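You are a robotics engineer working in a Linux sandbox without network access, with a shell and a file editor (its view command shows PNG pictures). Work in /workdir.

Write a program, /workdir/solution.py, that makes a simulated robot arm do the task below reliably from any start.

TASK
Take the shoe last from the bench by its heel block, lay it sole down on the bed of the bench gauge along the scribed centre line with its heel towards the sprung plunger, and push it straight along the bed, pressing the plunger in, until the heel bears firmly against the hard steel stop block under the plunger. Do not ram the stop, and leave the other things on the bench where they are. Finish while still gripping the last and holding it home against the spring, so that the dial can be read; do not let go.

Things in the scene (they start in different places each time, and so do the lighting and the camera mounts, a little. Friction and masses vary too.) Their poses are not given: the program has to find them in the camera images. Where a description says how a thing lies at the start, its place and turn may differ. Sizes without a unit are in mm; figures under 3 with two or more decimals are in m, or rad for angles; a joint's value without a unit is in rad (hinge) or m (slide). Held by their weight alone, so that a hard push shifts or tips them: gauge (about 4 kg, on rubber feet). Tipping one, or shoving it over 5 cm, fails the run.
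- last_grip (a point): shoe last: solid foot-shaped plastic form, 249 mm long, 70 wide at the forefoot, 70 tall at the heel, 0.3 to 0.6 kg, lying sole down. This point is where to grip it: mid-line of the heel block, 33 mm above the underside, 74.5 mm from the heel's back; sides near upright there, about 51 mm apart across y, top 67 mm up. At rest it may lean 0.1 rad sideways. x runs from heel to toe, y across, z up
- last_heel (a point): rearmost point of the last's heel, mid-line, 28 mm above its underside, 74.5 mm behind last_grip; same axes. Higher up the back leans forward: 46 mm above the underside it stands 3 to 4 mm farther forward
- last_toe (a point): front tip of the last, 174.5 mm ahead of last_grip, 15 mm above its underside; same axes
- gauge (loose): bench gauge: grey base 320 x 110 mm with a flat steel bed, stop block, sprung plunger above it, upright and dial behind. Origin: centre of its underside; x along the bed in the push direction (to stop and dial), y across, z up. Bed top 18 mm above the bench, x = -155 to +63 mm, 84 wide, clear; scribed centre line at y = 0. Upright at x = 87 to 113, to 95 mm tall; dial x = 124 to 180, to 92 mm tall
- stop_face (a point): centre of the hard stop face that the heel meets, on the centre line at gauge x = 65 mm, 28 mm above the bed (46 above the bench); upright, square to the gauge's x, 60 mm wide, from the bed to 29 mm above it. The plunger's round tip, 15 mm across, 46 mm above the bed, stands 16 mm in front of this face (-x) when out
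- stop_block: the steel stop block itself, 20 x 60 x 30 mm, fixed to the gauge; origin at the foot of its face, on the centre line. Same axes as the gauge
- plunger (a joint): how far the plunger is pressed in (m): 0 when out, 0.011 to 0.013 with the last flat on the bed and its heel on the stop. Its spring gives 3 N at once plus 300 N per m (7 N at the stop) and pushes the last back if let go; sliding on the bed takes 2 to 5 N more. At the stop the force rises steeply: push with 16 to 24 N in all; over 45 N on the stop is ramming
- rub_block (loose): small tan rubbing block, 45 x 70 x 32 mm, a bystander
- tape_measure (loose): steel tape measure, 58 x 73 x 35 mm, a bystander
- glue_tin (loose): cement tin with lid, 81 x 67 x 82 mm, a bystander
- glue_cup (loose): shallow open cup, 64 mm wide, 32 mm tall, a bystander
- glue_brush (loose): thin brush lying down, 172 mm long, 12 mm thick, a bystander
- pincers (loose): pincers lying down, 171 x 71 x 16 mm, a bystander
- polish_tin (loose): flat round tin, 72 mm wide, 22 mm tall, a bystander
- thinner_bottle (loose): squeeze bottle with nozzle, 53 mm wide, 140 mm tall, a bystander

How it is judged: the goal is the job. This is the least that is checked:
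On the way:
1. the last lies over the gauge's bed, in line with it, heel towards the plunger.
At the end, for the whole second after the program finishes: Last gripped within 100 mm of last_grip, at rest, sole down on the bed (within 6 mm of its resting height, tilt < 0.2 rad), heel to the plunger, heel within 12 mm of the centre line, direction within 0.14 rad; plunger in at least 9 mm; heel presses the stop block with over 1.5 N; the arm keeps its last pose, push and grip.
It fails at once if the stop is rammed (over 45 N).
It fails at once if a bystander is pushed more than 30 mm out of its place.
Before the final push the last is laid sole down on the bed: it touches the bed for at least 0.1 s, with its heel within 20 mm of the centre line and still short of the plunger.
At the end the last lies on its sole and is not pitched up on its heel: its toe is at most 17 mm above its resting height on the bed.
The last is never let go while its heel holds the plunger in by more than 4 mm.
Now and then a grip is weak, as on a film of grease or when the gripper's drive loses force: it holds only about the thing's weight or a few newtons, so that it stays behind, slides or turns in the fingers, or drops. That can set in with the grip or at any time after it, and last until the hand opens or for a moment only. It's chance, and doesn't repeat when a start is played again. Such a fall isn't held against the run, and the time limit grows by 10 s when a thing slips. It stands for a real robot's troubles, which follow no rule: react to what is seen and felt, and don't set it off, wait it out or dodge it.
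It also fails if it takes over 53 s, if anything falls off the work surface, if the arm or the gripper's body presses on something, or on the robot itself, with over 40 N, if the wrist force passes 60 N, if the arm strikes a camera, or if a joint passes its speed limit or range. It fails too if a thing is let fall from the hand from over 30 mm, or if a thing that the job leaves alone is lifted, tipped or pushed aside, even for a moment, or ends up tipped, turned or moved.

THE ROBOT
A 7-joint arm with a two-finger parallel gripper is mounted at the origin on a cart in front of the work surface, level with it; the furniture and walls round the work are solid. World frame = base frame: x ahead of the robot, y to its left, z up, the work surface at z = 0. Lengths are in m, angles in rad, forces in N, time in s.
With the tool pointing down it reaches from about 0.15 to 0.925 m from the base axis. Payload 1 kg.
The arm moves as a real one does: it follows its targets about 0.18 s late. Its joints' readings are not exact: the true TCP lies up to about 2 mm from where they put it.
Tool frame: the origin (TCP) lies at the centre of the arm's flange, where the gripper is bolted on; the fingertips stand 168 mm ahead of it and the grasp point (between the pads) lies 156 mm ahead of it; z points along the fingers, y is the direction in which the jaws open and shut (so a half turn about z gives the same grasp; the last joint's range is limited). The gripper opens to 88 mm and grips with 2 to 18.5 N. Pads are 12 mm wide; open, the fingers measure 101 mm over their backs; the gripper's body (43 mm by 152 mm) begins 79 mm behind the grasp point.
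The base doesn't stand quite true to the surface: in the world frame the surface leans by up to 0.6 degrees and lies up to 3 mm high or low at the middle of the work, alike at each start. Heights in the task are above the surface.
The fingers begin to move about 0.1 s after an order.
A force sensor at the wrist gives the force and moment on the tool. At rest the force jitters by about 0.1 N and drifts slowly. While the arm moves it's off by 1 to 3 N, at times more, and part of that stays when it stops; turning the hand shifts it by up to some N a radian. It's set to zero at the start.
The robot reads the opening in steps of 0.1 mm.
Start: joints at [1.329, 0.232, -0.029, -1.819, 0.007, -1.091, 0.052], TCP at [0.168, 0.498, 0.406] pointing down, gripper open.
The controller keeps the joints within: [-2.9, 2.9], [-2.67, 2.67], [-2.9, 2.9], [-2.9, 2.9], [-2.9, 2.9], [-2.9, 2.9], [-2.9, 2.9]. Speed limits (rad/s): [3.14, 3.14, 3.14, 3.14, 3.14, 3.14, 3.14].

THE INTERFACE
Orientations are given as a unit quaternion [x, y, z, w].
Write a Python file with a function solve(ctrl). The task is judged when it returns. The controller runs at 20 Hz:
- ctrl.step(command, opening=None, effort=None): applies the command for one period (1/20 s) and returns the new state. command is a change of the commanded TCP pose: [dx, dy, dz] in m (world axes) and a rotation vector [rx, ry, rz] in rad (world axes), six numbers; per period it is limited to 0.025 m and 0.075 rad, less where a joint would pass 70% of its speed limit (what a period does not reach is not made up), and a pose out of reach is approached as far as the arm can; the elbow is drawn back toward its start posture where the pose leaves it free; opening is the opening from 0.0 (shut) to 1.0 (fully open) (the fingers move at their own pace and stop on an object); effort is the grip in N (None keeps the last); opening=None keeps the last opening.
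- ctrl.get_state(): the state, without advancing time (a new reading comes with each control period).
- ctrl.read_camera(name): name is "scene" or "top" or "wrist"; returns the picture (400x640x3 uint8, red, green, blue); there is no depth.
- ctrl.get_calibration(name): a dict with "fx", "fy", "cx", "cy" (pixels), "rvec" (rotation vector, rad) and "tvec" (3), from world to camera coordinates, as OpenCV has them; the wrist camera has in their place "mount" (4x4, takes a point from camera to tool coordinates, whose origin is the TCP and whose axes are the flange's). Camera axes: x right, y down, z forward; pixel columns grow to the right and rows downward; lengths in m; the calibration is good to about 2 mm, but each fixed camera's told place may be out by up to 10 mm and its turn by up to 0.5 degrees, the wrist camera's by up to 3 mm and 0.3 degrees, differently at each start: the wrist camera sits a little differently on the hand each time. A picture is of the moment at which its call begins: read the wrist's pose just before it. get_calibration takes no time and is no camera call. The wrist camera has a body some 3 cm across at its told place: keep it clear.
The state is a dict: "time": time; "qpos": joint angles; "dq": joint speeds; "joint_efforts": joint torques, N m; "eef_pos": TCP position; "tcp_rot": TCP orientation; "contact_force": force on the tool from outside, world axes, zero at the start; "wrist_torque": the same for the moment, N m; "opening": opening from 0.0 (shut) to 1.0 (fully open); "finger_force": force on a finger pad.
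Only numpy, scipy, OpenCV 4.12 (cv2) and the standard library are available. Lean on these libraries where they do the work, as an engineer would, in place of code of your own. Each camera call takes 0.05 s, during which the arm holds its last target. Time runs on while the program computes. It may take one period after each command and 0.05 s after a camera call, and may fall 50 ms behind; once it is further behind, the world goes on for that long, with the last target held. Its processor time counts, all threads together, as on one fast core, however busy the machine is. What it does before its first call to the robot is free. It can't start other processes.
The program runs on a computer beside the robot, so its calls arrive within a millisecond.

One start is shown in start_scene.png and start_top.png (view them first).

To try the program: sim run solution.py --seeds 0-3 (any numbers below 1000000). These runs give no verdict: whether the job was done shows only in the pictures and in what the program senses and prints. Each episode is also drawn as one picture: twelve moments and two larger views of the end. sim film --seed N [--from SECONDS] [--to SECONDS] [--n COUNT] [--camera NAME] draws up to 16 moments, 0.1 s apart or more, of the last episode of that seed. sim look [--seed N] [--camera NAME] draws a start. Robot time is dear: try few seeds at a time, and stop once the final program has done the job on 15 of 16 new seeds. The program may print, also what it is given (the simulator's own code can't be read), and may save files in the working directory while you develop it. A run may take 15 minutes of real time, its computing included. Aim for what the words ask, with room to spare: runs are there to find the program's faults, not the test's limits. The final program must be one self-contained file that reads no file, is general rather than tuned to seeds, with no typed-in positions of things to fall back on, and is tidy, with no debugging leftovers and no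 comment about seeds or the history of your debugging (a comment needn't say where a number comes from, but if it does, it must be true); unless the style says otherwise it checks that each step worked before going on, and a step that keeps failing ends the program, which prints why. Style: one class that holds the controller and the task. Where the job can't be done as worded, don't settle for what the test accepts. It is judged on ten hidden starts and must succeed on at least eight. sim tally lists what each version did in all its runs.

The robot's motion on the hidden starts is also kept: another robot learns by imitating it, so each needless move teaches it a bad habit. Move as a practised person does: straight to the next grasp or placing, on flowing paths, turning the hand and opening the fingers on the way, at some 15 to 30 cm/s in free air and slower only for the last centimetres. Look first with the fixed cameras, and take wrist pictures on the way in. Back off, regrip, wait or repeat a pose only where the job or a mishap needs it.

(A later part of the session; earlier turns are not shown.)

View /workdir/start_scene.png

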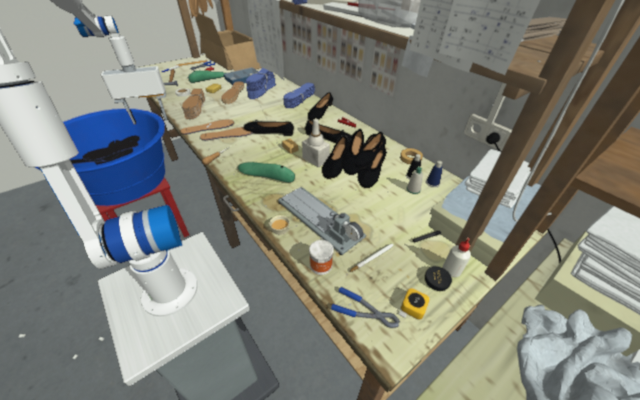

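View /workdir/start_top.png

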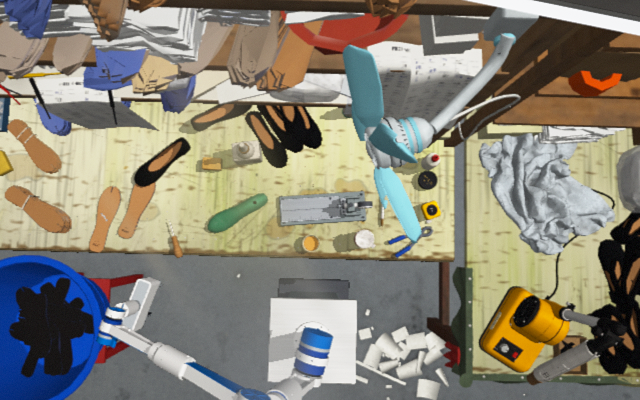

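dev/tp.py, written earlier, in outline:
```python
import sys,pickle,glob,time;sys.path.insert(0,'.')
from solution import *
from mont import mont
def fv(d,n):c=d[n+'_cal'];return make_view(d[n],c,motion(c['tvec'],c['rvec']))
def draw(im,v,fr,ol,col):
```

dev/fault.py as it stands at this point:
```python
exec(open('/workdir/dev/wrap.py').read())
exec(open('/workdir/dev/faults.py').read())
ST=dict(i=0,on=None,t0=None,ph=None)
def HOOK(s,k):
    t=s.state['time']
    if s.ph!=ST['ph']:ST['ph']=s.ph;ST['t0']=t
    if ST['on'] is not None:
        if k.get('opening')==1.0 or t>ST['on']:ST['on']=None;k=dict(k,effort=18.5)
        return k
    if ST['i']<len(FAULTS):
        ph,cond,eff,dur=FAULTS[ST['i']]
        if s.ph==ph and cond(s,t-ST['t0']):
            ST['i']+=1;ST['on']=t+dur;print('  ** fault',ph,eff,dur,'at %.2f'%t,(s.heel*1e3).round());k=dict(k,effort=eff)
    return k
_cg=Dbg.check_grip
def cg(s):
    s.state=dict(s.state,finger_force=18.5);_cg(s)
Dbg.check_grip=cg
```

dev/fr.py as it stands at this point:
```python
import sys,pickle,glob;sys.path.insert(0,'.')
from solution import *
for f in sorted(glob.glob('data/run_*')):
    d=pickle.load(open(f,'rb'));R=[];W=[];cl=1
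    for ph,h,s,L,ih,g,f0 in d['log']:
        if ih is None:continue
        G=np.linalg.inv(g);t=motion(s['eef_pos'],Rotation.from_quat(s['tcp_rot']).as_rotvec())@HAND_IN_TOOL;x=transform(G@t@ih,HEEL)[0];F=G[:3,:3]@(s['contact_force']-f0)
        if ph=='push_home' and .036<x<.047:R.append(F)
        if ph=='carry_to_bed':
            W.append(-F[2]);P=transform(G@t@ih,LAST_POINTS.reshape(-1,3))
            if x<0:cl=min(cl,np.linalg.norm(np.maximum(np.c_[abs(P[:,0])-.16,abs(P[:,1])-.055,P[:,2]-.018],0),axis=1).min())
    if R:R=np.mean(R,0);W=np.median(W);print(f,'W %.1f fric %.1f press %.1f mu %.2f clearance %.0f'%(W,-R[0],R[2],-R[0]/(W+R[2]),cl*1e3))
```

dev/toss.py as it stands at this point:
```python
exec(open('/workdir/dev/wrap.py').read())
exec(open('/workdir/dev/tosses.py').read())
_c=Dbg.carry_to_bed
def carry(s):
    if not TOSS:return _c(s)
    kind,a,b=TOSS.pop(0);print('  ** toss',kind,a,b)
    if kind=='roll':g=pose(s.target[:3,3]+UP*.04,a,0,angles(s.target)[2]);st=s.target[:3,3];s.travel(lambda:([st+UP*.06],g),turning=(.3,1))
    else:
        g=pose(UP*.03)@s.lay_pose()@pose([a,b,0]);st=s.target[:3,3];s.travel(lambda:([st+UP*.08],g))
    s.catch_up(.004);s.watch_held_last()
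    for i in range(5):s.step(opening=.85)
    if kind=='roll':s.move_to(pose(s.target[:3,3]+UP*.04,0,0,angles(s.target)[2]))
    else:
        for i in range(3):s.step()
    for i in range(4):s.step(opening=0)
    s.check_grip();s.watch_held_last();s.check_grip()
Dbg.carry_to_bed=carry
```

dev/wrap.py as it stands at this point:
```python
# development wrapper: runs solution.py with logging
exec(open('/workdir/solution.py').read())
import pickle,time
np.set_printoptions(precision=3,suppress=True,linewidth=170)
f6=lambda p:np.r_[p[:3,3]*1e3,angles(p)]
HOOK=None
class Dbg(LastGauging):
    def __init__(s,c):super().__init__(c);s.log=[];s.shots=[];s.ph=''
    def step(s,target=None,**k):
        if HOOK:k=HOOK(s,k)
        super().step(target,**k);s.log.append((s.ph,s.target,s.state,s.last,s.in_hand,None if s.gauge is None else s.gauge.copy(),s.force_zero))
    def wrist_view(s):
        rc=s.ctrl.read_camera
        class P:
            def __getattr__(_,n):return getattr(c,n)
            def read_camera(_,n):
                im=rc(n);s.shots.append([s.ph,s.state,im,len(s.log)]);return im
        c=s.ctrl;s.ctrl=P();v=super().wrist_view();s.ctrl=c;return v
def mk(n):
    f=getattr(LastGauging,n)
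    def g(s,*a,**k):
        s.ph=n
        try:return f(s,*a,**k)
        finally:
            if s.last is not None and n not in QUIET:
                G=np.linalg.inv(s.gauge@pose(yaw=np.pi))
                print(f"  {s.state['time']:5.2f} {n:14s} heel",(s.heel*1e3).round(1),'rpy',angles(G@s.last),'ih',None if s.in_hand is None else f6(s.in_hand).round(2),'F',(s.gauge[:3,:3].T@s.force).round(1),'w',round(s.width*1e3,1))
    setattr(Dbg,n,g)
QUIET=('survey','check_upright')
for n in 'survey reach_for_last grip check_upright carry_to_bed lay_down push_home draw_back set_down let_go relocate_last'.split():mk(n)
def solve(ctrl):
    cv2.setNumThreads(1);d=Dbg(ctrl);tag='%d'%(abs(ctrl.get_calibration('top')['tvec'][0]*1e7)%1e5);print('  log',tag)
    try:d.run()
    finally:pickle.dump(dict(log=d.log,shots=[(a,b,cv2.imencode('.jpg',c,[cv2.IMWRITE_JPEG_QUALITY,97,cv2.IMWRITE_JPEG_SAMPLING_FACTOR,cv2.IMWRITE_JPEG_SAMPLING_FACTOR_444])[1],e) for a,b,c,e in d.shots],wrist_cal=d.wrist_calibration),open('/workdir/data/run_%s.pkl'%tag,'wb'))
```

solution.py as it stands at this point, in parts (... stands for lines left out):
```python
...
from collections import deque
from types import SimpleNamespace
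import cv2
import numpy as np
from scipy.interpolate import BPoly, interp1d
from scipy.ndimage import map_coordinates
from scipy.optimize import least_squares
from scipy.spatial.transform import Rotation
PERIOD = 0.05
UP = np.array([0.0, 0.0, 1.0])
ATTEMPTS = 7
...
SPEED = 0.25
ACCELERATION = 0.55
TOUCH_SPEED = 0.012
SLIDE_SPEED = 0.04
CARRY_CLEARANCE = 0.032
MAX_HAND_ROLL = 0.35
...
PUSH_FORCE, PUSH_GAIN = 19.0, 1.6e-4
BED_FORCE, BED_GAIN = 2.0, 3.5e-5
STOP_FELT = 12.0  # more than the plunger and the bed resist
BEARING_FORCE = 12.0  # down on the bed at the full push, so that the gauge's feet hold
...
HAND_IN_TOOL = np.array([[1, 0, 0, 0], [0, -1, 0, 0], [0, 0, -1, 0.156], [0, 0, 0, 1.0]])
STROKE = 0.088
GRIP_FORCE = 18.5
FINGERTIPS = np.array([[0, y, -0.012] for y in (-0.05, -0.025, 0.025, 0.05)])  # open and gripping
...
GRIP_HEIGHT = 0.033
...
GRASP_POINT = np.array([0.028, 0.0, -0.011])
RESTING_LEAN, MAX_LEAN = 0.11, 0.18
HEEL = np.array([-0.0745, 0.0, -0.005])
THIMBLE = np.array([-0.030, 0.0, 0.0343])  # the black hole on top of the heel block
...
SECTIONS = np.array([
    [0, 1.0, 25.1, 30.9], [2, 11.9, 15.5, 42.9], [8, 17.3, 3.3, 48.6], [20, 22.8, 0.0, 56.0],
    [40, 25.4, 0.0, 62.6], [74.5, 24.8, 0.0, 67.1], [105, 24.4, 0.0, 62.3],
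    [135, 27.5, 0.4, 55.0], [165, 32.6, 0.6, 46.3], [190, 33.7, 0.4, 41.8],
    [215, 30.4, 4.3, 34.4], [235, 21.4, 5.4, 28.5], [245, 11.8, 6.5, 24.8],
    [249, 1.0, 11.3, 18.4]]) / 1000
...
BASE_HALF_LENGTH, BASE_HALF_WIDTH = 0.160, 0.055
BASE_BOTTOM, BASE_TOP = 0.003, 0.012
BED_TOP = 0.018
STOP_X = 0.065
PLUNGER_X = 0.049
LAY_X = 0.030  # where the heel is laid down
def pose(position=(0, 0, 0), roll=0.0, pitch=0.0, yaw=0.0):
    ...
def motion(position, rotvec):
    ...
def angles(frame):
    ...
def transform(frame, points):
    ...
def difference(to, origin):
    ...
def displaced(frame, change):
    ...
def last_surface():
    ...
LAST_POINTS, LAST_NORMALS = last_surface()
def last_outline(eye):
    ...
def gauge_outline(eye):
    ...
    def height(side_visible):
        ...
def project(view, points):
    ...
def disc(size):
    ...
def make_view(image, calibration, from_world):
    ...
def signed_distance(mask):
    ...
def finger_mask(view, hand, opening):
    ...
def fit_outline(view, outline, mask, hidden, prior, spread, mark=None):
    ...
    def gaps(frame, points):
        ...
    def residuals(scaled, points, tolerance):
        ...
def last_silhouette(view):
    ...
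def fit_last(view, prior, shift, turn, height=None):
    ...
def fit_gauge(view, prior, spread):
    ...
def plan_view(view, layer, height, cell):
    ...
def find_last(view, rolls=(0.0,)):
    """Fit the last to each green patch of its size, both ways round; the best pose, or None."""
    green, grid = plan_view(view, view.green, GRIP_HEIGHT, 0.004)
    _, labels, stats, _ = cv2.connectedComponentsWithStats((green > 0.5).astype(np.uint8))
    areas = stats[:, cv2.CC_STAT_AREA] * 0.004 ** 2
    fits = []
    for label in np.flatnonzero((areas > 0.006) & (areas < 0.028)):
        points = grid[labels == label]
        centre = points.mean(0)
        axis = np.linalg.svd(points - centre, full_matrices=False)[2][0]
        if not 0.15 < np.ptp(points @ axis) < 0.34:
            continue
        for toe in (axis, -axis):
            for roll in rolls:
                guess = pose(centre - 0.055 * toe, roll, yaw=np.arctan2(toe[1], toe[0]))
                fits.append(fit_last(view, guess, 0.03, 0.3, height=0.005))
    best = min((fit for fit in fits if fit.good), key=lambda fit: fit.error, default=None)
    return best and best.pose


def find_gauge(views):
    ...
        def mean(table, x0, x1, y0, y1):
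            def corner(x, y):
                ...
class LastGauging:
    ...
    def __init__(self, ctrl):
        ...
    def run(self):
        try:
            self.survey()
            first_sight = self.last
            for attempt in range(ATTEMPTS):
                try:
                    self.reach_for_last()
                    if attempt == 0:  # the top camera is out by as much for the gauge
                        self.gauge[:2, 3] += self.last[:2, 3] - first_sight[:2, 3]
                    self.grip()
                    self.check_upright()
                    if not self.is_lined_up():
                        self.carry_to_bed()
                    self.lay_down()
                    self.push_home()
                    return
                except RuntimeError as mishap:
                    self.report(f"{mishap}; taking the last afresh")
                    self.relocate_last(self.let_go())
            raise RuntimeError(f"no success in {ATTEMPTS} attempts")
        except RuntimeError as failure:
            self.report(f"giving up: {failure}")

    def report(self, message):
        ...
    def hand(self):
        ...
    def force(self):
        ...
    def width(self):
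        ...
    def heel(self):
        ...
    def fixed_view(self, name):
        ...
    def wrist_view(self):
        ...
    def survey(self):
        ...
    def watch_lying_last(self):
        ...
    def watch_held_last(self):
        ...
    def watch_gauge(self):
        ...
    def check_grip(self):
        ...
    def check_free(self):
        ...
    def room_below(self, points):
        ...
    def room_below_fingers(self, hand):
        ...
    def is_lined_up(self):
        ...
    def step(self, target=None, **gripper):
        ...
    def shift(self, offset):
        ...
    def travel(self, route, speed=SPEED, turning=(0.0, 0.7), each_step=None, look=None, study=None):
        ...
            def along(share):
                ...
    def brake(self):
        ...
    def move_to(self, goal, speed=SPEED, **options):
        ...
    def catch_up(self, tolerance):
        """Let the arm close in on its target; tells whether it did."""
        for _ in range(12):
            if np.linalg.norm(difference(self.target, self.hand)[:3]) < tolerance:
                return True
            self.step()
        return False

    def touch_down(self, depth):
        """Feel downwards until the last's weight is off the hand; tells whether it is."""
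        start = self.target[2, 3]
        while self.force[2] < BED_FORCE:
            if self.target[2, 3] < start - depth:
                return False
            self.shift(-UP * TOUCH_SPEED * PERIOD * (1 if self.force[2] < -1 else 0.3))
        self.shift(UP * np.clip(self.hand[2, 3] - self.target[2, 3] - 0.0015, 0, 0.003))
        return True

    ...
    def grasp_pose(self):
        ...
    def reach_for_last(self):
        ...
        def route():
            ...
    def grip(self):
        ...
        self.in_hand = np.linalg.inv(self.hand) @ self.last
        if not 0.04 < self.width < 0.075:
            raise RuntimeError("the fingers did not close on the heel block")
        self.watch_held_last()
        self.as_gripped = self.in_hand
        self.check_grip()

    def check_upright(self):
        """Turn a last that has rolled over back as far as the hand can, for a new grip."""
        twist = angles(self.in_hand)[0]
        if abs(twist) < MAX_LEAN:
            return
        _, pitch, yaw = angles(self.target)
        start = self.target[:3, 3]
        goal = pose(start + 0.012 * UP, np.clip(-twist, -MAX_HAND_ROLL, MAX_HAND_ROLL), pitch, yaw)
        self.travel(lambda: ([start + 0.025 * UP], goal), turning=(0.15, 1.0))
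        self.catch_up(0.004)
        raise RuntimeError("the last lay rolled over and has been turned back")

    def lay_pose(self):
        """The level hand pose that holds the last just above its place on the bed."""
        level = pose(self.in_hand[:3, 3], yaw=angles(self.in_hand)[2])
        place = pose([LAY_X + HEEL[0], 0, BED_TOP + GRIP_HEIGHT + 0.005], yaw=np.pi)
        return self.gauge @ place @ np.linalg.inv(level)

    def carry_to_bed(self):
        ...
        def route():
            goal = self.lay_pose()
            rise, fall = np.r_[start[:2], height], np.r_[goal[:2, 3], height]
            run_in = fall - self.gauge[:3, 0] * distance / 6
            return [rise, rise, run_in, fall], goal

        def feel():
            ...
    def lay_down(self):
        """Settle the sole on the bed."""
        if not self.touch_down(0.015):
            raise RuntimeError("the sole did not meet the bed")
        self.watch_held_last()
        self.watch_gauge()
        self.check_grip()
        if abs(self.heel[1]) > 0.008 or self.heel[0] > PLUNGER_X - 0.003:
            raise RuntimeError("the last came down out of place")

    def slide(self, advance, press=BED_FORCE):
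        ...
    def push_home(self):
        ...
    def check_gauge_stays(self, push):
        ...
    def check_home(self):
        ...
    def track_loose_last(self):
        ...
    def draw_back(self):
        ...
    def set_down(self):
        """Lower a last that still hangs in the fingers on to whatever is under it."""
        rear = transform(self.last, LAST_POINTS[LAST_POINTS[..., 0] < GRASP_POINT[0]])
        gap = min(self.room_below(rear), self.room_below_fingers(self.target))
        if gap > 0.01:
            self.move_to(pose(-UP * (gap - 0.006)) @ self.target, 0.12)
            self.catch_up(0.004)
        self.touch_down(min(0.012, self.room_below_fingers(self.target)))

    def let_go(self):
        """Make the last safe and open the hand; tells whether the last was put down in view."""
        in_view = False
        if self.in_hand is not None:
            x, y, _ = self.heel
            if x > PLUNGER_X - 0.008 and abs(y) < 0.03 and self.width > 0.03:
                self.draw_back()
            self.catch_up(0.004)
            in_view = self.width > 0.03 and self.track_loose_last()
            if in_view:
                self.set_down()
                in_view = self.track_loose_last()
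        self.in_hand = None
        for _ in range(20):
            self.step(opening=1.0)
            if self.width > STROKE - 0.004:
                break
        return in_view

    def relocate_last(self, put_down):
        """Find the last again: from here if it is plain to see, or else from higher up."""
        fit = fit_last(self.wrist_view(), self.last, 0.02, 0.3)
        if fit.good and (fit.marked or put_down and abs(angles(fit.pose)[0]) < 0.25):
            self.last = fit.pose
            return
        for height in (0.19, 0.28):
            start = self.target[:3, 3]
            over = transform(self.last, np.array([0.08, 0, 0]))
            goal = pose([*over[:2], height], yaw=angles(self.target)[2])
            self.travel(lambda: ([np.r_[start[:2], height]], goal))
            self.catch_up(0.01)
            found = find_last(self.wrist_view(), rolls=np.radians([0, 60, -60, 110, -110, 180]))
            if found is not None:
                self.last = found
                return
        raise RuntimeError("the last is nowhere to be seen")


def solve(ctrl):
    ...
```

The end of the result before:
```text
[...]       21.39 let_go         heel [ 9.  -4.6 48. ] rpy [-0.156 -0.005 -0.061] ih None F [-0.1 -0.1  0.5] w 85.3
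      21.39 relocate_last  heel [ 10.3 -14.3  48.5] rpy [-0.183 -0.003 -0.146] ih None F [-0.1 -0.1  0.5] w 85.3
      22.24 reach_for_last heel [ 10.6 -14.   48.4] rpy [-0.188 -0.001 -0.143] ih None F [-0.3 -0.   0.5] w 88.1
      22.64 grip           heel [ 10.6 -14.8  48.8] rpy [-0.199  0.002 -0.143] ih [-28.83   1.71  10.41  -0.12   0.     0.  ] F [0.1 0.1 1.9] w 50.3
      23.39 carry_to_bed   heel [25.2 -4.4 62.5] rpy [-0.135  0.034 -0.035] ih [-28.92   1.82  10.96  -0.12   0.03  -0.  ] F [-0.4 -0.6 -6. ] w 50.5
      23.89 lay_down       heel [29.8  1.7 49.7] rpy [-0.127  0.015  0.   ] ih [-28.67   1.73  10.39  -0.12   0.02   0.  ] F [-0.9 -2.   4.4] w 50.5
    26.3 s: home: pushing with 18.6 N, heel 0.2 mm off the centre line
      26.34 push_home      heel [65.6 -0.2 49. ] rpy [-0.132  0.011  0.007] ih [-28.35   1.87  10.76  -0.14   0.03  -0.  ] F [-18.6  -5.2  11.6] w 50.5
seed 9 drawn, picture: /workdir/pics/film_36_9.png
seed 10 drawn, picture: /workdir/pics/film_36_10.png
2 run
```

```bash
cd /workdir; cat > dev/t3.py <<'E'
from tp import *
d=pickle.load(open('data/run_69393.pkl','rb'))
print([(l[0],round(l[2]['time'],2),l[2]['contact_force'].round()) for l in d['log'] if np.linalg.norm(l[2]['contact_force'])>15])
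mont([cv2.imdecode(s[2],1) for s in d['shots'][-4:]],2,'o.png');print([(s[0],s[1]['time']) for s in d['shots'][-4:]])
E
python3 dev/t3.py
```

View /workdir/o.png

```text
[('check_upright', 14.6, array([-12.,   0.,  18.])), ('let_go', 14.7, array([-25.,   2.,  38.])), ('let_go', 14.75, array([-33.,   4.,  49.]))]
[('let_go', 14.6), ('relocate_last', 15.1), ('relocate_last', 16.2), ('relocate_last', 17.05)]
```

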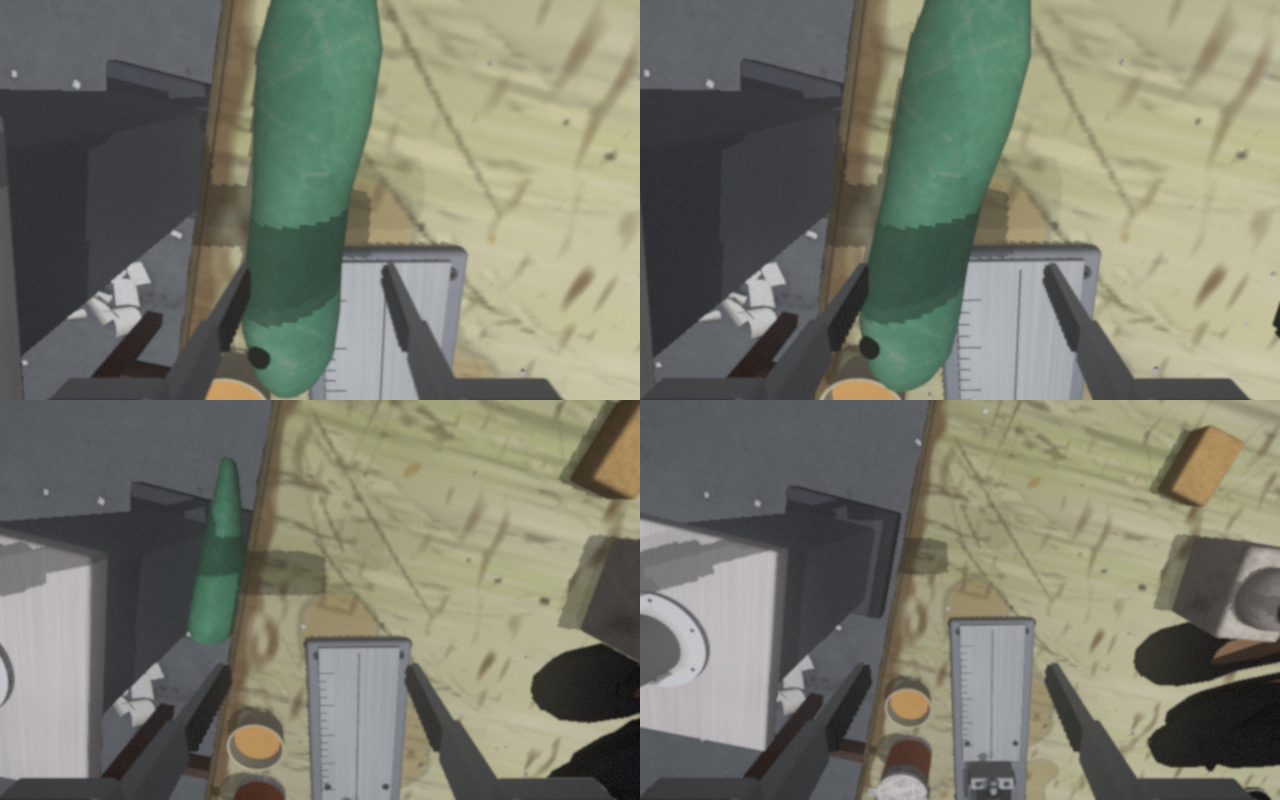

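```bash
cd /workdir; python3 - <<'E'
s=open('solution.py').read()
def rep(a,b):
    global s
    assert s.count(a)==1,a
    s=s.replace(a,b)
rep("distance / 6","distance / 3")
rep('''    def touch_down(self, depth):
        """Feel downwards until the last's weight is off the hand; tells whether it is."""''','''    def touch_down(self, depth, press=BED_FORCE):
        """Feel downwards until the hand presses with this force; tells whether it does."""''')
rep("while self.force[2] < BED_FORCE:","while self.force[2] < press:")
rep("self.touch_down(min(0.012, self.room_below_fingers(self.target)))","self.touch_down(min(0.012, self.room_below_fingers(self.target)), press=-1.0)")
a=s.index("        in_view = False\n");b=s.index("        self.in_hand = None\n        for _")
s=s[:a]+'''        put_down = False
        if self.in_hand is not None and self.width > 0.03:
            x, y, _ = self.heel
            if x > PLUNGER_X - 0.008 and abs(y) < 0.03:
                self.draw_back()
            if np.linalg.norm(self.force) < 12:  # otherwise it is wedged, and must be freed at once
                self.catch_up(0.003)
                if self.track_loose_last() and self.width > 0.03 and self.in_hand[2, 3] > -0.035:
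                    self.set_down()
                    put_down = self.track_loose_last()
'''+s[b:]
rep("        return in_view\n","        return put_down\n")
open('solution.py','w').write(s)
s=open('dev/toss.py').read()
s=s.replace("UP*.04,a,0","UP*.075,a,0").replace("st+UP*.06]","st+UP*.1]").replace("s.move_to(pose(s.target[:3,3]+UP*.04,0,0,angles(s.target)[2]))","[s.step() for i in range(6)];s.move_to(pose(s.target[:3,3]+UP*.02,0,0,angles(s.target)[2]),.15);s.target=s.hand")
open('dev/toss.py','w').write(s)
E
echo "TOSS=[('roll',-1.45,0)]" > dev/tosses.py; sim run dev/toss.py --seeds 10 | cut -c1-175
```

```text
seed 10: ran (17.77 s, 0.12 s of it while the program computed)
  peaks (forces smoothed over 0.04 s; joint_speed as a share of its limit): {'wrist_N': 23.48, 'joint_speed': 0.62}
  printed:
      log 23121
       2.71 reach_for_last heel [-231.5  -93.1   32.6] rpy [-0.129  0.014  0.414] ih None F [ 0.8  0.1 -0.2] w 88.1
       3.11 grip           heel [-242.4  -94.5   32.4] rpy [-0.131  0.013  0.412] ih [-29.32   1.75  11.65  -0.13   0.01  -0.  ] F [-0.  -0.3  3.8] w 50.5
      ** toss roll -1.45 0
    9.6 s: the grip has given way; taking the last afresh
      10.06 let_go         heel [-229.   -89.    28.8] rpy [-0.326 -0.006  0.301] ih None F [ 0.1 -0.3 -0. ] w 86.2
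      10.06 relocate_last  heel [-233.2  -79.4   33.2] rpy [0.08  0.032 0.305] ih None F [ 0.1 -0.3 -0. ] w 86.2
      11.21 reach_for_last heel [-231.6  -84.5   33.1] rpy [-0.118  0.02   0.3  ] ih None F [-0.1 -0.1 -0.4] w 88.1
      11.61 grip           heel [-230.3  -86.1   33.6] rpy [-0.126  0.018  0.298] ih [-30.55   2.25  12.99  -0.15   0.02  -0.01] F [-0.1 -0.4  6.4] w 50.3
      13.71 carry_to_bed   heel [20.4 -2.5 72.8] rpy [-0.141  0.116  0.003] ih [-28.51   1.59  14.86  -0.16   0.12   0.01] F [-0.1 -0.4  8.4] w 49.9
      13.76 lay_down       heel [30.6  2.3 54.7] rpy [-0.14   0.043 -0.   ] ih [-29.67   1.5   13.14  -0.16   0.04   0.02] F [-0.  -1.3  9.7] w 49.9
    16.4 s: home: pushing with 18.9 N, heel 0.7 mm off the centre line
      16.36 push_home      heel [64.6  0.7 51.2] rpy [-0.152  0.021  0.008] ih [-30.26   1.76  12.15  -0.18   0.04   0.01] F [-18.9  -3.8  10.7] w 49.9
seed 10 drawn, picture: /workdir/pics/film_37_10.png
1 run
```

```bash
cd /workdir; python3 - <<'E'
s=open('solution.py').read()
def rep(a,b):
    global s
    assert s.count(a)==1,a
    s=s.replace(a,b)
a=s.index("    def check_upright");b=s.index("    def lay_pose")
s=s[:a]+s[b:]
rep("                    self.check_upright()\n","")
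rep('''        roll = excess_lean(angles(self.as_gripped)[0])
        level = pose(self.in_hand[:3, 3], roll, yaw=angles(self.in_hand)[2])
''','''        roll = np.clip(excess_lean(angles(self.as_gripped)[0]), -0.15, 0.15)
        x, y, z = self.in_hand[:3, 3]
        level = pose([x, y, min(z, self.as_gripped[2, 3])], roll, yaw=angles(self.in_hand)[2])
''')
rep('''        if abs(self.heel[1]) > 0.008 or self.heel[0] > PLUNGER_X - 0.003:
''','''        x, y, _ = self.heel
        if x > PLUNGER_X or abs(y) > 0.008 or abs(self.attitude[0]) > 0.25:
''')
rep("np.radians([0, 60, -60, 110, -110, 180])","(0.0, -0.5, 0.5, -1.0, 1.0)")
rep('''
    def misfit(fit):  # a last on its sole should show its thimble
        return fit.error * (2 if not fit.marked and abs(angles(fit.pose)[0]) < 0.5 else 1)

    best = min((fit for fit in fits if fit.good), key=misfit, default=None)
''','''    best = min((fit for fit in fits if fit.good), key=lambda fit: fit.error, default=None)
''')
open('solution.py','w').write(s)
E
sed -i 's/ grip check_upright carry/ grip carry/' dev/wrap.py; sim run dev/fault.py --seeds 7 | grep -v "reach_\| grip  \|let_go" | cut -c1-170; sim run dev/wrap.py --seeds 11-15 | cut -c1-170; python3 dev/fr.py
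```

```text
seed 7: ran (33.93 s, 0.48 s of it while the program computed)
  peaks (forces smoothed over 0.04 s; joint_speed as a share of its limit): {'wrist_N': 23.25, 'joint_speed': 0.46}
  printed:
      log 30993
      ** fault carry_to_bed 2 99 at 3.54 [-218.  -22.   74.]
       4.09 carry_to_bed   heel [-134.4  -14.2  104.5] rpy [-0.152  0.318  0.174] ih [-27.87   1.14  11.75  -0.15   0.32   0.01] F [ 0.7 -0.3 -4.2] w 50.2
    4.1 s: the last has slipped in the fingers; taking the last afresh
       4.99 set_down       heel [-95.8 -11.5 107.8] rpy [-0.219  0.336  0.096] ih [-26.69   0.83  13.64  -0.22   0.34   0.03] F [ 0.2 -0.9  3.5] w 50.2
       6.59 relocate_last  heel [-93.8 -12.2  53.7] rpy [-0.424  0.108  0.111] ih None F [0.2 0.3 0.2] w 88.1
      ** fault carry_to_bed 2 99 at 8.47 [-95. -13.  56.]
       9.22 carry_to_bed   heel [-70.2  -0.1  90.8] rpy [-0.347  0.277  0.154] ih [-26.42  -3.06   1.69  -0.14   0.17   0.12] F [-0.2  0.3 -3.4] w 53.4
    9.2 s: the last has slipped in the fingers; taking the last afresh
       9.88 set_down       heel [-43.5   2.5 107.4] rpy [-0.258  0.377  0.075] ih [-18.05  -4.4    7.91  -0.15   0.33   0.14] F [ 0.1 -0.   3.6] w 52.7
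      10.28 relocate_last  heel [-32.6 -12.3  54.8] rpy [-0.125  0.035  0.003] ih None F [-0.1  0.4 -0. ] w 85.7
      12.22 carry_to_bed   heel [24.2 -0.3 66.3] rpy [-0.097  0.042 -0.005] ih [-28.05  -0.2   10.15  -0.09   0.04   0.03] F [-0.1  0.3 -3.2] w 50.6
      12.57 lay_down       heel [30.7  3.1 50.6] rpy [-0.097  0.01  -0.005] ih [-28.65  -0.4    9.62  -0.09   0.01   0.03] F [ 0.1 -1.9  7.2] w 50.6
      ** fault push_home 2 99 at 12.68 [31.  3. 51.]
      14.32 push_home      heel [61.1 -2.3 50.6] rpy [-0.126  0.011 -0.037] ih [-13.02   1.09  10.88  -0.13   0.01   0.  ] F [-3.7 -1.5  0.3] w 50.7
    14.3 s: the last has slipped in the fingers; taking the last afresh
      15.32 draw_back      heel [39.6 -0.  45.6] rpy [-0.264 -0.028 -0.019] ih [-8.2   1.41  8.78 -0.26 -0.03  0.02] F [1.1 0.3 1.2] w 50.9
      15.53 set_down       heel [36.1  0.1 44.7] rpy [-0.281 -0.034 -0.017] ih [-8.22  1.44  8.31 -0.28 -0.03  0.02] F [ 0.4 -0.4  0.1] w 50.9
      15.93 relocate_last  heel [31.5  8.5 46.2] rpy [-0.22  -0.02   0.009] ih None F [-0.2 -0.3  0.1] w 85.1
      17.62 carry_to_bed   heel [29.7  0.4 60. ] rpy [-0.136  0.027 -0.006] ih [-28.05   0.38  12.31  -0.09   0.03  -0.  ] F [ 0.2  0.1 -3.2] w 51.1
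      17.98 lay_down       heel [29.9  0.8 50.6] rpy [-0.085  0.007 -0.001] ih [-28.15   0.44  11.43  -0.08   0.01  -0.  ] F [ 0.1 -1.   3.2] w 51.1
      ** fault push_home 3 99 at 19.43 [62. -2. 52.]
      19.98 push_home      heel [65.  -2.4 50.2] rpy [-0.051  0.007  0.003] ih [-11.96  -0.1   12.02  -0.06   0.01  -0.  ] F [-5.6 -2.   0.3] w 51.3
    20.0 s: the last has slipped in the fingers; taking the last afresh
      21.18 draw_back      heel [39.3 -1.5 52.3] rpy [-0.035  0.02  -0.044] ih [-5.58  0.16 12.49 -0.03  0.02 -0.04] F [ 0.3 -0.  -1.4] w 51.5
      21.62 set_down       heel [33.8 -2.2 53.1] rpy [-0.037  0.024 -0.043] ih [-5.21  0.17 12.95 -0.04  0.02 -0.04] F [ 0.2 -0.6 -0.5] w 51.5
      22.02 relocate_last  heel [31.9 -4.9 51.7] rpy [-0.077  0.015 -0.049] ih None F [-0.1 -0.1  0.1] w 85.3
      23.38 carry_to_bed   heel [31.  -5.9 55.2] rpy [-0.091  0.038 -0.047] ih [-27.9    0.46  11.71  -0.09   0.04   0.  ] F [-0.2 -0.1 -3.3] w 50.6
      23.73 lay_down       heel [30.6  1.9 51.6] rpy [-0.097  0.016  0.004] ih [-28.63   0.39  11.16  -0.09   0.02   0.01] F [ 0.2 -1.6  6.9] w 50.6
      ** fault push_home 2 0.3 at 25.73 [67. -0. 51.]
      25.98 push_home      heel [78.7 -0.7 52. ] rpy [-0.106  0.02   0.004] ih [-28.6    0.58  11.28  -0.11   0.02   0.  ] F [-4.  -0.5  0.1] w 51.1
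    26.0 s: the last is not where the fingers held it; taking the last afresh
      27.18 draw_back      heel [38.7  1.  47.7] rpy [-0.123  0.     0.004] ih [-12.12   0.96   8.49  -0.12   0.     0.01] F [ 1.1 -0.1 -0. ] w 50.7
      27.38 set_down       heel [34.6  0.4 47.5] rpy [-0.142  0.001  0.004] ih [-11.41   1.3    8.15  -0.14   0.     0.01] F [ 0.6  0.2 -0.4] w 50.7
      27.77 relocate_last  heel [26.4  6.6 47.9] rpy [-0.166 -0.005  0.029] ih None F [ 0.1  0.  -0.1] w 85.3
      29.23 carry_to_bed   heel [24.9  0.7 58.4] rpy [-0.143  0.009  0.005] ih [-25.81   1.09  11.25  -0.19   0.01  -0.01] F [-0.1 -0.5 -3.5] w 50.5
      29.77 lay_down       heel [29.1  1.6 49.8] rpy [-0.109  0.002  0.002] ih [-25.65   1.05  11.41  -0.19   0.    -0.  ] F [ 0.1 -1.7  4.7] w 50.5
    32.3 s: home: pushing with 19.1 N, heel 0.9 mm off the centre line
      32.33 push_home      heel [66.1 -0.9 50.3] rpy [-0.093  0.007  0.007] ih [-24.34   1.19  12.3   -0.18   0.02  -0.01] F [-19.1  -6.7  11.7] w 50.5
seed 7 drawn, picture: /workdir/pics/film_38_7.png
1 run
seed 11: ran (15.82 s, 0.17 s of it while the program computed)
  peaks (forces smoothed over 0.04 s; joint_speed as a share of its limit): {'wrist_N': 23.33, 'joint_speed': 0.43}
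  printed:
      log 1830
       2.55 reach_for_last heel [-260.5  -60.5   29.8] rpy [-0.149  0.001 -0.792] ih None F [ 0.1 -0.2  0.2] w 88.1
       2.95 grip           heel [-267.6  -70.7   32.9] rpy [-0.159  0.012 -0.784] ih [-28.26  -1.21  13.7   -0.16   0.01   0.01] F [-0.2 -1.1  4. ] w 50.5
       5.05 carry_to_bed   heel [26.9 -3.1 61.4] rpy [-0.159  0.081 -0.004] ih [-27.73  -0.51  12.54  -0.16   0.08   0.  ] F [-0.1 -0.4 -2.2] w 49.8
       5.40 lay_down       heel [31.4  0.9 51. ] rpy [-0.164  0.02  -0.001] ih [-28.26  -0.53  11.04  -0.16   0.02   0.  ] F [-2.4 -2.2  8. ] w 49.8
       7.60 push_home      heel [65.   0.1 49.3] rpy [-0.183  0.01   0.006] ih [-27.81  -0.34  10.72  -0.19   0.02   0.  ] F [-18.   -5.2  12.9] w 49.8
    7.6 s: the last is not flat on the bed; taking the last afresh
       9.00 draw_back      heel [43.5  3.1 52.8] rpy [-0.258  0.016  0.012] ih [-28.06  -0.81  10.49  -0.26   0.01   0.02] F [ 0.1  0.3 -3.5] w 49.8
       9.65 set_down       heel [37.8  3.1 53.5] rpy [-0.249  0.025  0.014] ih [-27.54  -0.97  10.99  -0.25   0.02   0.02] F [-1.3 -1.1  8. ] w 49.8
      10.05 let_go         heel [36.2  3.4 48. ] rpy [-0.251 -0.003  0.013] ih None F [-0.4  0.  -0. ] w 84.9
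      10.05 relocate_last  heel [36.7 11.9 46. ] rpy [-0.186 -0.012  0.04 ] ih None F [-0.4  0.  -0. ] w 84.9
      10.60 reach_for_last heel [36.5 11.5 45.8] rpy [-0.173 -0.013  0.038] ih None F [-0.1  0.5 -0.1] w 88.1
      11.00 grip           heel [35.5 14.3 49.6] rpy [-0.15   0.01   0.042] ih [-27.66  -1.13  12.2   -0.15   0.01  -0.01] F [0.  0.  0.2] w 51.0
      11.60 carry_to_bed   heel [33.3  8.9 60.5] rpy [-0.145  0.025  0.015] ih [-28.06  -0.94  11.9   -0.14   0.03  -0.01] F [ 0.1  0.1 -3.9] w 51.0
      12.10 lay_down       heel [30.8  0.8 45. ] rpy [-0.14  -0.017 -0.002] ih [-29.05  -0.76   9.82  -0.14  -0.02  -0.01] F [-0.6 -1.6  6.8] w 51.0
    14.4 s: home: pushing with 19.5 N, heel 0.2 mm off the centre line
      14.40 push_home      heel [66.7  0.2 46.9] rpy [-0.123 -0.003  0.   ] ih [-27.87  -0.72  11.3   -0.13   0.01  -0.02] F [-19.5  -3.5  12. ] w 51.0
seed 12: ran (9.64 s, 0.19 s of it while the program computed)
  peaks (forces smoothed over 0.04 s; joint_speed as a share of its limit): {'wrist_N': 25.06, 'joint_speed': 0.43}
  printed:
      log 92780
       2.59 reach_for_last heel [-286.2  -66.6   34.9] rpy [-0.13   0.008  0.23 ] ih None F [ 0.4 -0.1 -0. ] w 88.1
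       2.99 grip           heel [-296.2  -62.2   34.6] rpy [-0.133  0.006  0.231] ih [-30.21   0.26  11.03  -0.13   0.01   0.  ] F [-0.   0.2  1.2] w 50.5
       5.19 carry_to_bed   heel [19.  -2.9 69.4] rpy [-0.135  0.034 -0.01 ] ih [-29.96   0.27  12.21  -0.13   0.03   0.  ] F [-0.3  0.1 -4.7] w 50.5
       5.59 lay_down       heel [31.5  0.6 51.2] rpy [-0.138  0.006 -0.005] ih [-30.1    0.23  11.15  -0.13   0.01   0.  ] F [-0.9 -1.4  5.4] w 50.5
    8.2 s: home: pushing with 18.7 N, heel 0.0 mm off the centre line
       8.24 push_home      heel [66.2 -0.  49.9] rpy [-0.141 -0.002 -0.   ] ih [-29.53   0.47  11.18  -0.15   0.01  -0.  ] F [-18.7  -5.1  10.6] w 50.6
seed 13: ran (9.3 s, 0.1 s of it while the program computed)
  peaks (forces smoothed over 0.04 s; joint_speed as a share of its limit): {'wrist_N': 23.08, 'joint_speed': 0.35}
  printed:
      log 57726
       2.45 reach_for_last heel [-389.8 -155.2   34.3] rpy [-0.126  0.006 -0.651] ih None F [-0.5  0.2  0.1] w 88.1
       2.85 grip           heel [-397.5 -143.1   36.2] rpy [-0.135  0.017 -0.643] ih [-28.69  -1.88  12.1   -0.13   0.02   0.01] F [ 0.2 -1.1  3.7] w 50.5
       5.40 carry_to_bed   heel [22.3 -2.2 64.5] rpy [-0.141  0.034 -0.007] ih [-29.3   -1.68  12.38  -0.14   0.03   0.01] F [ 0.1 -0.1 -5.2] w 50.5
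       5.75 lay_down       heel [31.3  1.7 51.3] rpy [-0.142  0.01   0.001] ih [-29.43  -1.83  11.83  -0.14   0.01   0.01] F [-1.5 -1.6  4.6] w 50.5
    8.0 s: home: pushing with 19.2 N, heel 0.9 mm off the centre line
       7.95 push_home      heel [66.3 -0.9 48.2] rpy [-0.134 -0.006 -0.001] ih [-29.41  -1.29  10.71  -0.14   0.01  -0.  ] F [-19.2  -4.8  12.1] w 50.5
seed 14: ran (9.48 s, 0.13 s of it while the program computed)
  peaks (forces smoothed over 0.04 s; joint_speed as a share of its limit): {'wrist_N': 25.16, 'joint_speed': 0.39}
  printed:
      log 30116
       2.68 reach_for_last heel [-175.7   63.6   32.7] rpy [-0.11   0.006 -0.038] ih None F [-0.1  0.1 -0.2] w 88.1
       3.08 grip           heel [-191.9   63.8   33.4] rpy [-0.119  0.008 -0.035] ih [-28.96  -0.81  11.34  -0.12   0.01   0.  ] F [-0.2  0.   2.1] w 50.5
       4.83 carry_to_bed   heel [22.   2.3 71.8] rpy [-0.124  0.063  0.   ] ih [-27.25  -1.25  14.61  -0.12   0.06   0.01] F [-0.1 -0.  -5.2] w 50.5
       5.28 lay_down       heel [33.9  2.7 52.6] rpy [-0.122  0.024  0.005] ih [-28.15  -1.18  13.02  -0.12   0.02   0.01] F [-1.6 -2.3  7.3] w 50.5
    8.1 s: home: pushing with 18.6 N, heel 0.3 mm off the centre line
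       8.08 push_home      heel [66.2 -0.3 49.6] rpy [-0.114  0.005  0.002] ih [-28.96  -0.59  11.96  -0.12   0.02  -0.  ] F [-18.6  -4.   10.7] w 50.5
seed 15: ran (9.62 s, 0.17 s of it while the program computed)
  peaks (forces smoothed over 0.04 s; joint_speed as a share of its limit): {'wrist_N': 24.36, 'joint_speed': 0.23}
  printed:
      log 72261
       2.75 reach_for_last heel [-241.2 -153.6   30.8] rpy [-0.131 -0.    -0.149] ih None F [-0.1 -0.4  0.2] w 88.1
       3.15 grip           heel [-252.2 -154.2   34.7] rpy [-0.141  0.011 -0.15 ] ih [-28.38   2.73  14.57  -0.14   0.01  -0.  ] F [ 0.1 -0.3  5.3] w 50.5
       5.30 carry_to_bed   heel [25.1 -0.9 64.5] rpy [-0.138  0.05  -0.004] ih [-27.99   2.88  15.52  -0.14   0.05  -0.  ] F [-0.3  0.  -5.9] w 50.5
       5.75 lay_down       heel [34.   2.9 51.9] rpy [-0.137  0.015 -0.001] ih [-28.14   2.75  14.8   -0.13   0.02  -0.  ] F [-1.1 -3.1  6.3] w 50.5
    8.2 s: home: pushing with 19.2 N, heel 0.5 mm off the centre line
       8.20 push_home      heel [66.2 -0.5 51.2] rpy [-0.125  0.011  0.006] ih [-28.14   2.91  15.15  -0.13   0.03  -0.01] F [-19.2  -7.5  12.7] w 50.5
seed 11 drawn, picture: /workdir/pics/film_43_11.png
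seed 12 drawn, picture: /workdir/pics/film_43_12.png
seed 13 drawn, picture: /workdir/pics/film_43_13.png
seed 14 drawn, picture: /workdir/pics/film_43_14.png
seed 15 drawn, picture: /workdir/pics/film_43_15.png
5 run
data/run_16469.pkl W 4.3 fric 2.4 press 4.8 mu 0.27 clearance 26
data/run_1830.pkl W 3.7 fric 1.9 press 3.1 mu 0.27 clearance 27
data/run_20962.pkl W 3.1 fric 2.3 press 4.6 mu 0.30 clearance 27
data/run_23121.pkl W 5.3 fric 1.9 press 5.0 mu 0.18 clearance 22
data/run_30116.pkl W 4.5 fric 2.3 press 3.0 mu 0.30 clearance 28
data/run_30993.pkl W 3.0 fric 1.3 press 3.9 mu 0.18 clearance 4
data/run_45449.pkl W 3.8 fric 1.3 press 4.5 mu 0.15 clearance 31
data/run_57726.pkl W 4.7 fric 2.6 press 4.4 mu 0.29 clearance 25
data/run_59061.pkl W 3.8 fric 1.2 press 3.8 mu 0.16 clearance 28
data/run_66744.pkl W 4.7 fric 1.8 press 3.9 mu 0.21 clearance 29
data/run_72261.pkl W 5.7 fric 2.4 press 2.8 mu 0.28 clearance 26
data/run_92780.pkl W 4.3 fric 2.0 press 3.6 mu 0.26 clearance 29
```

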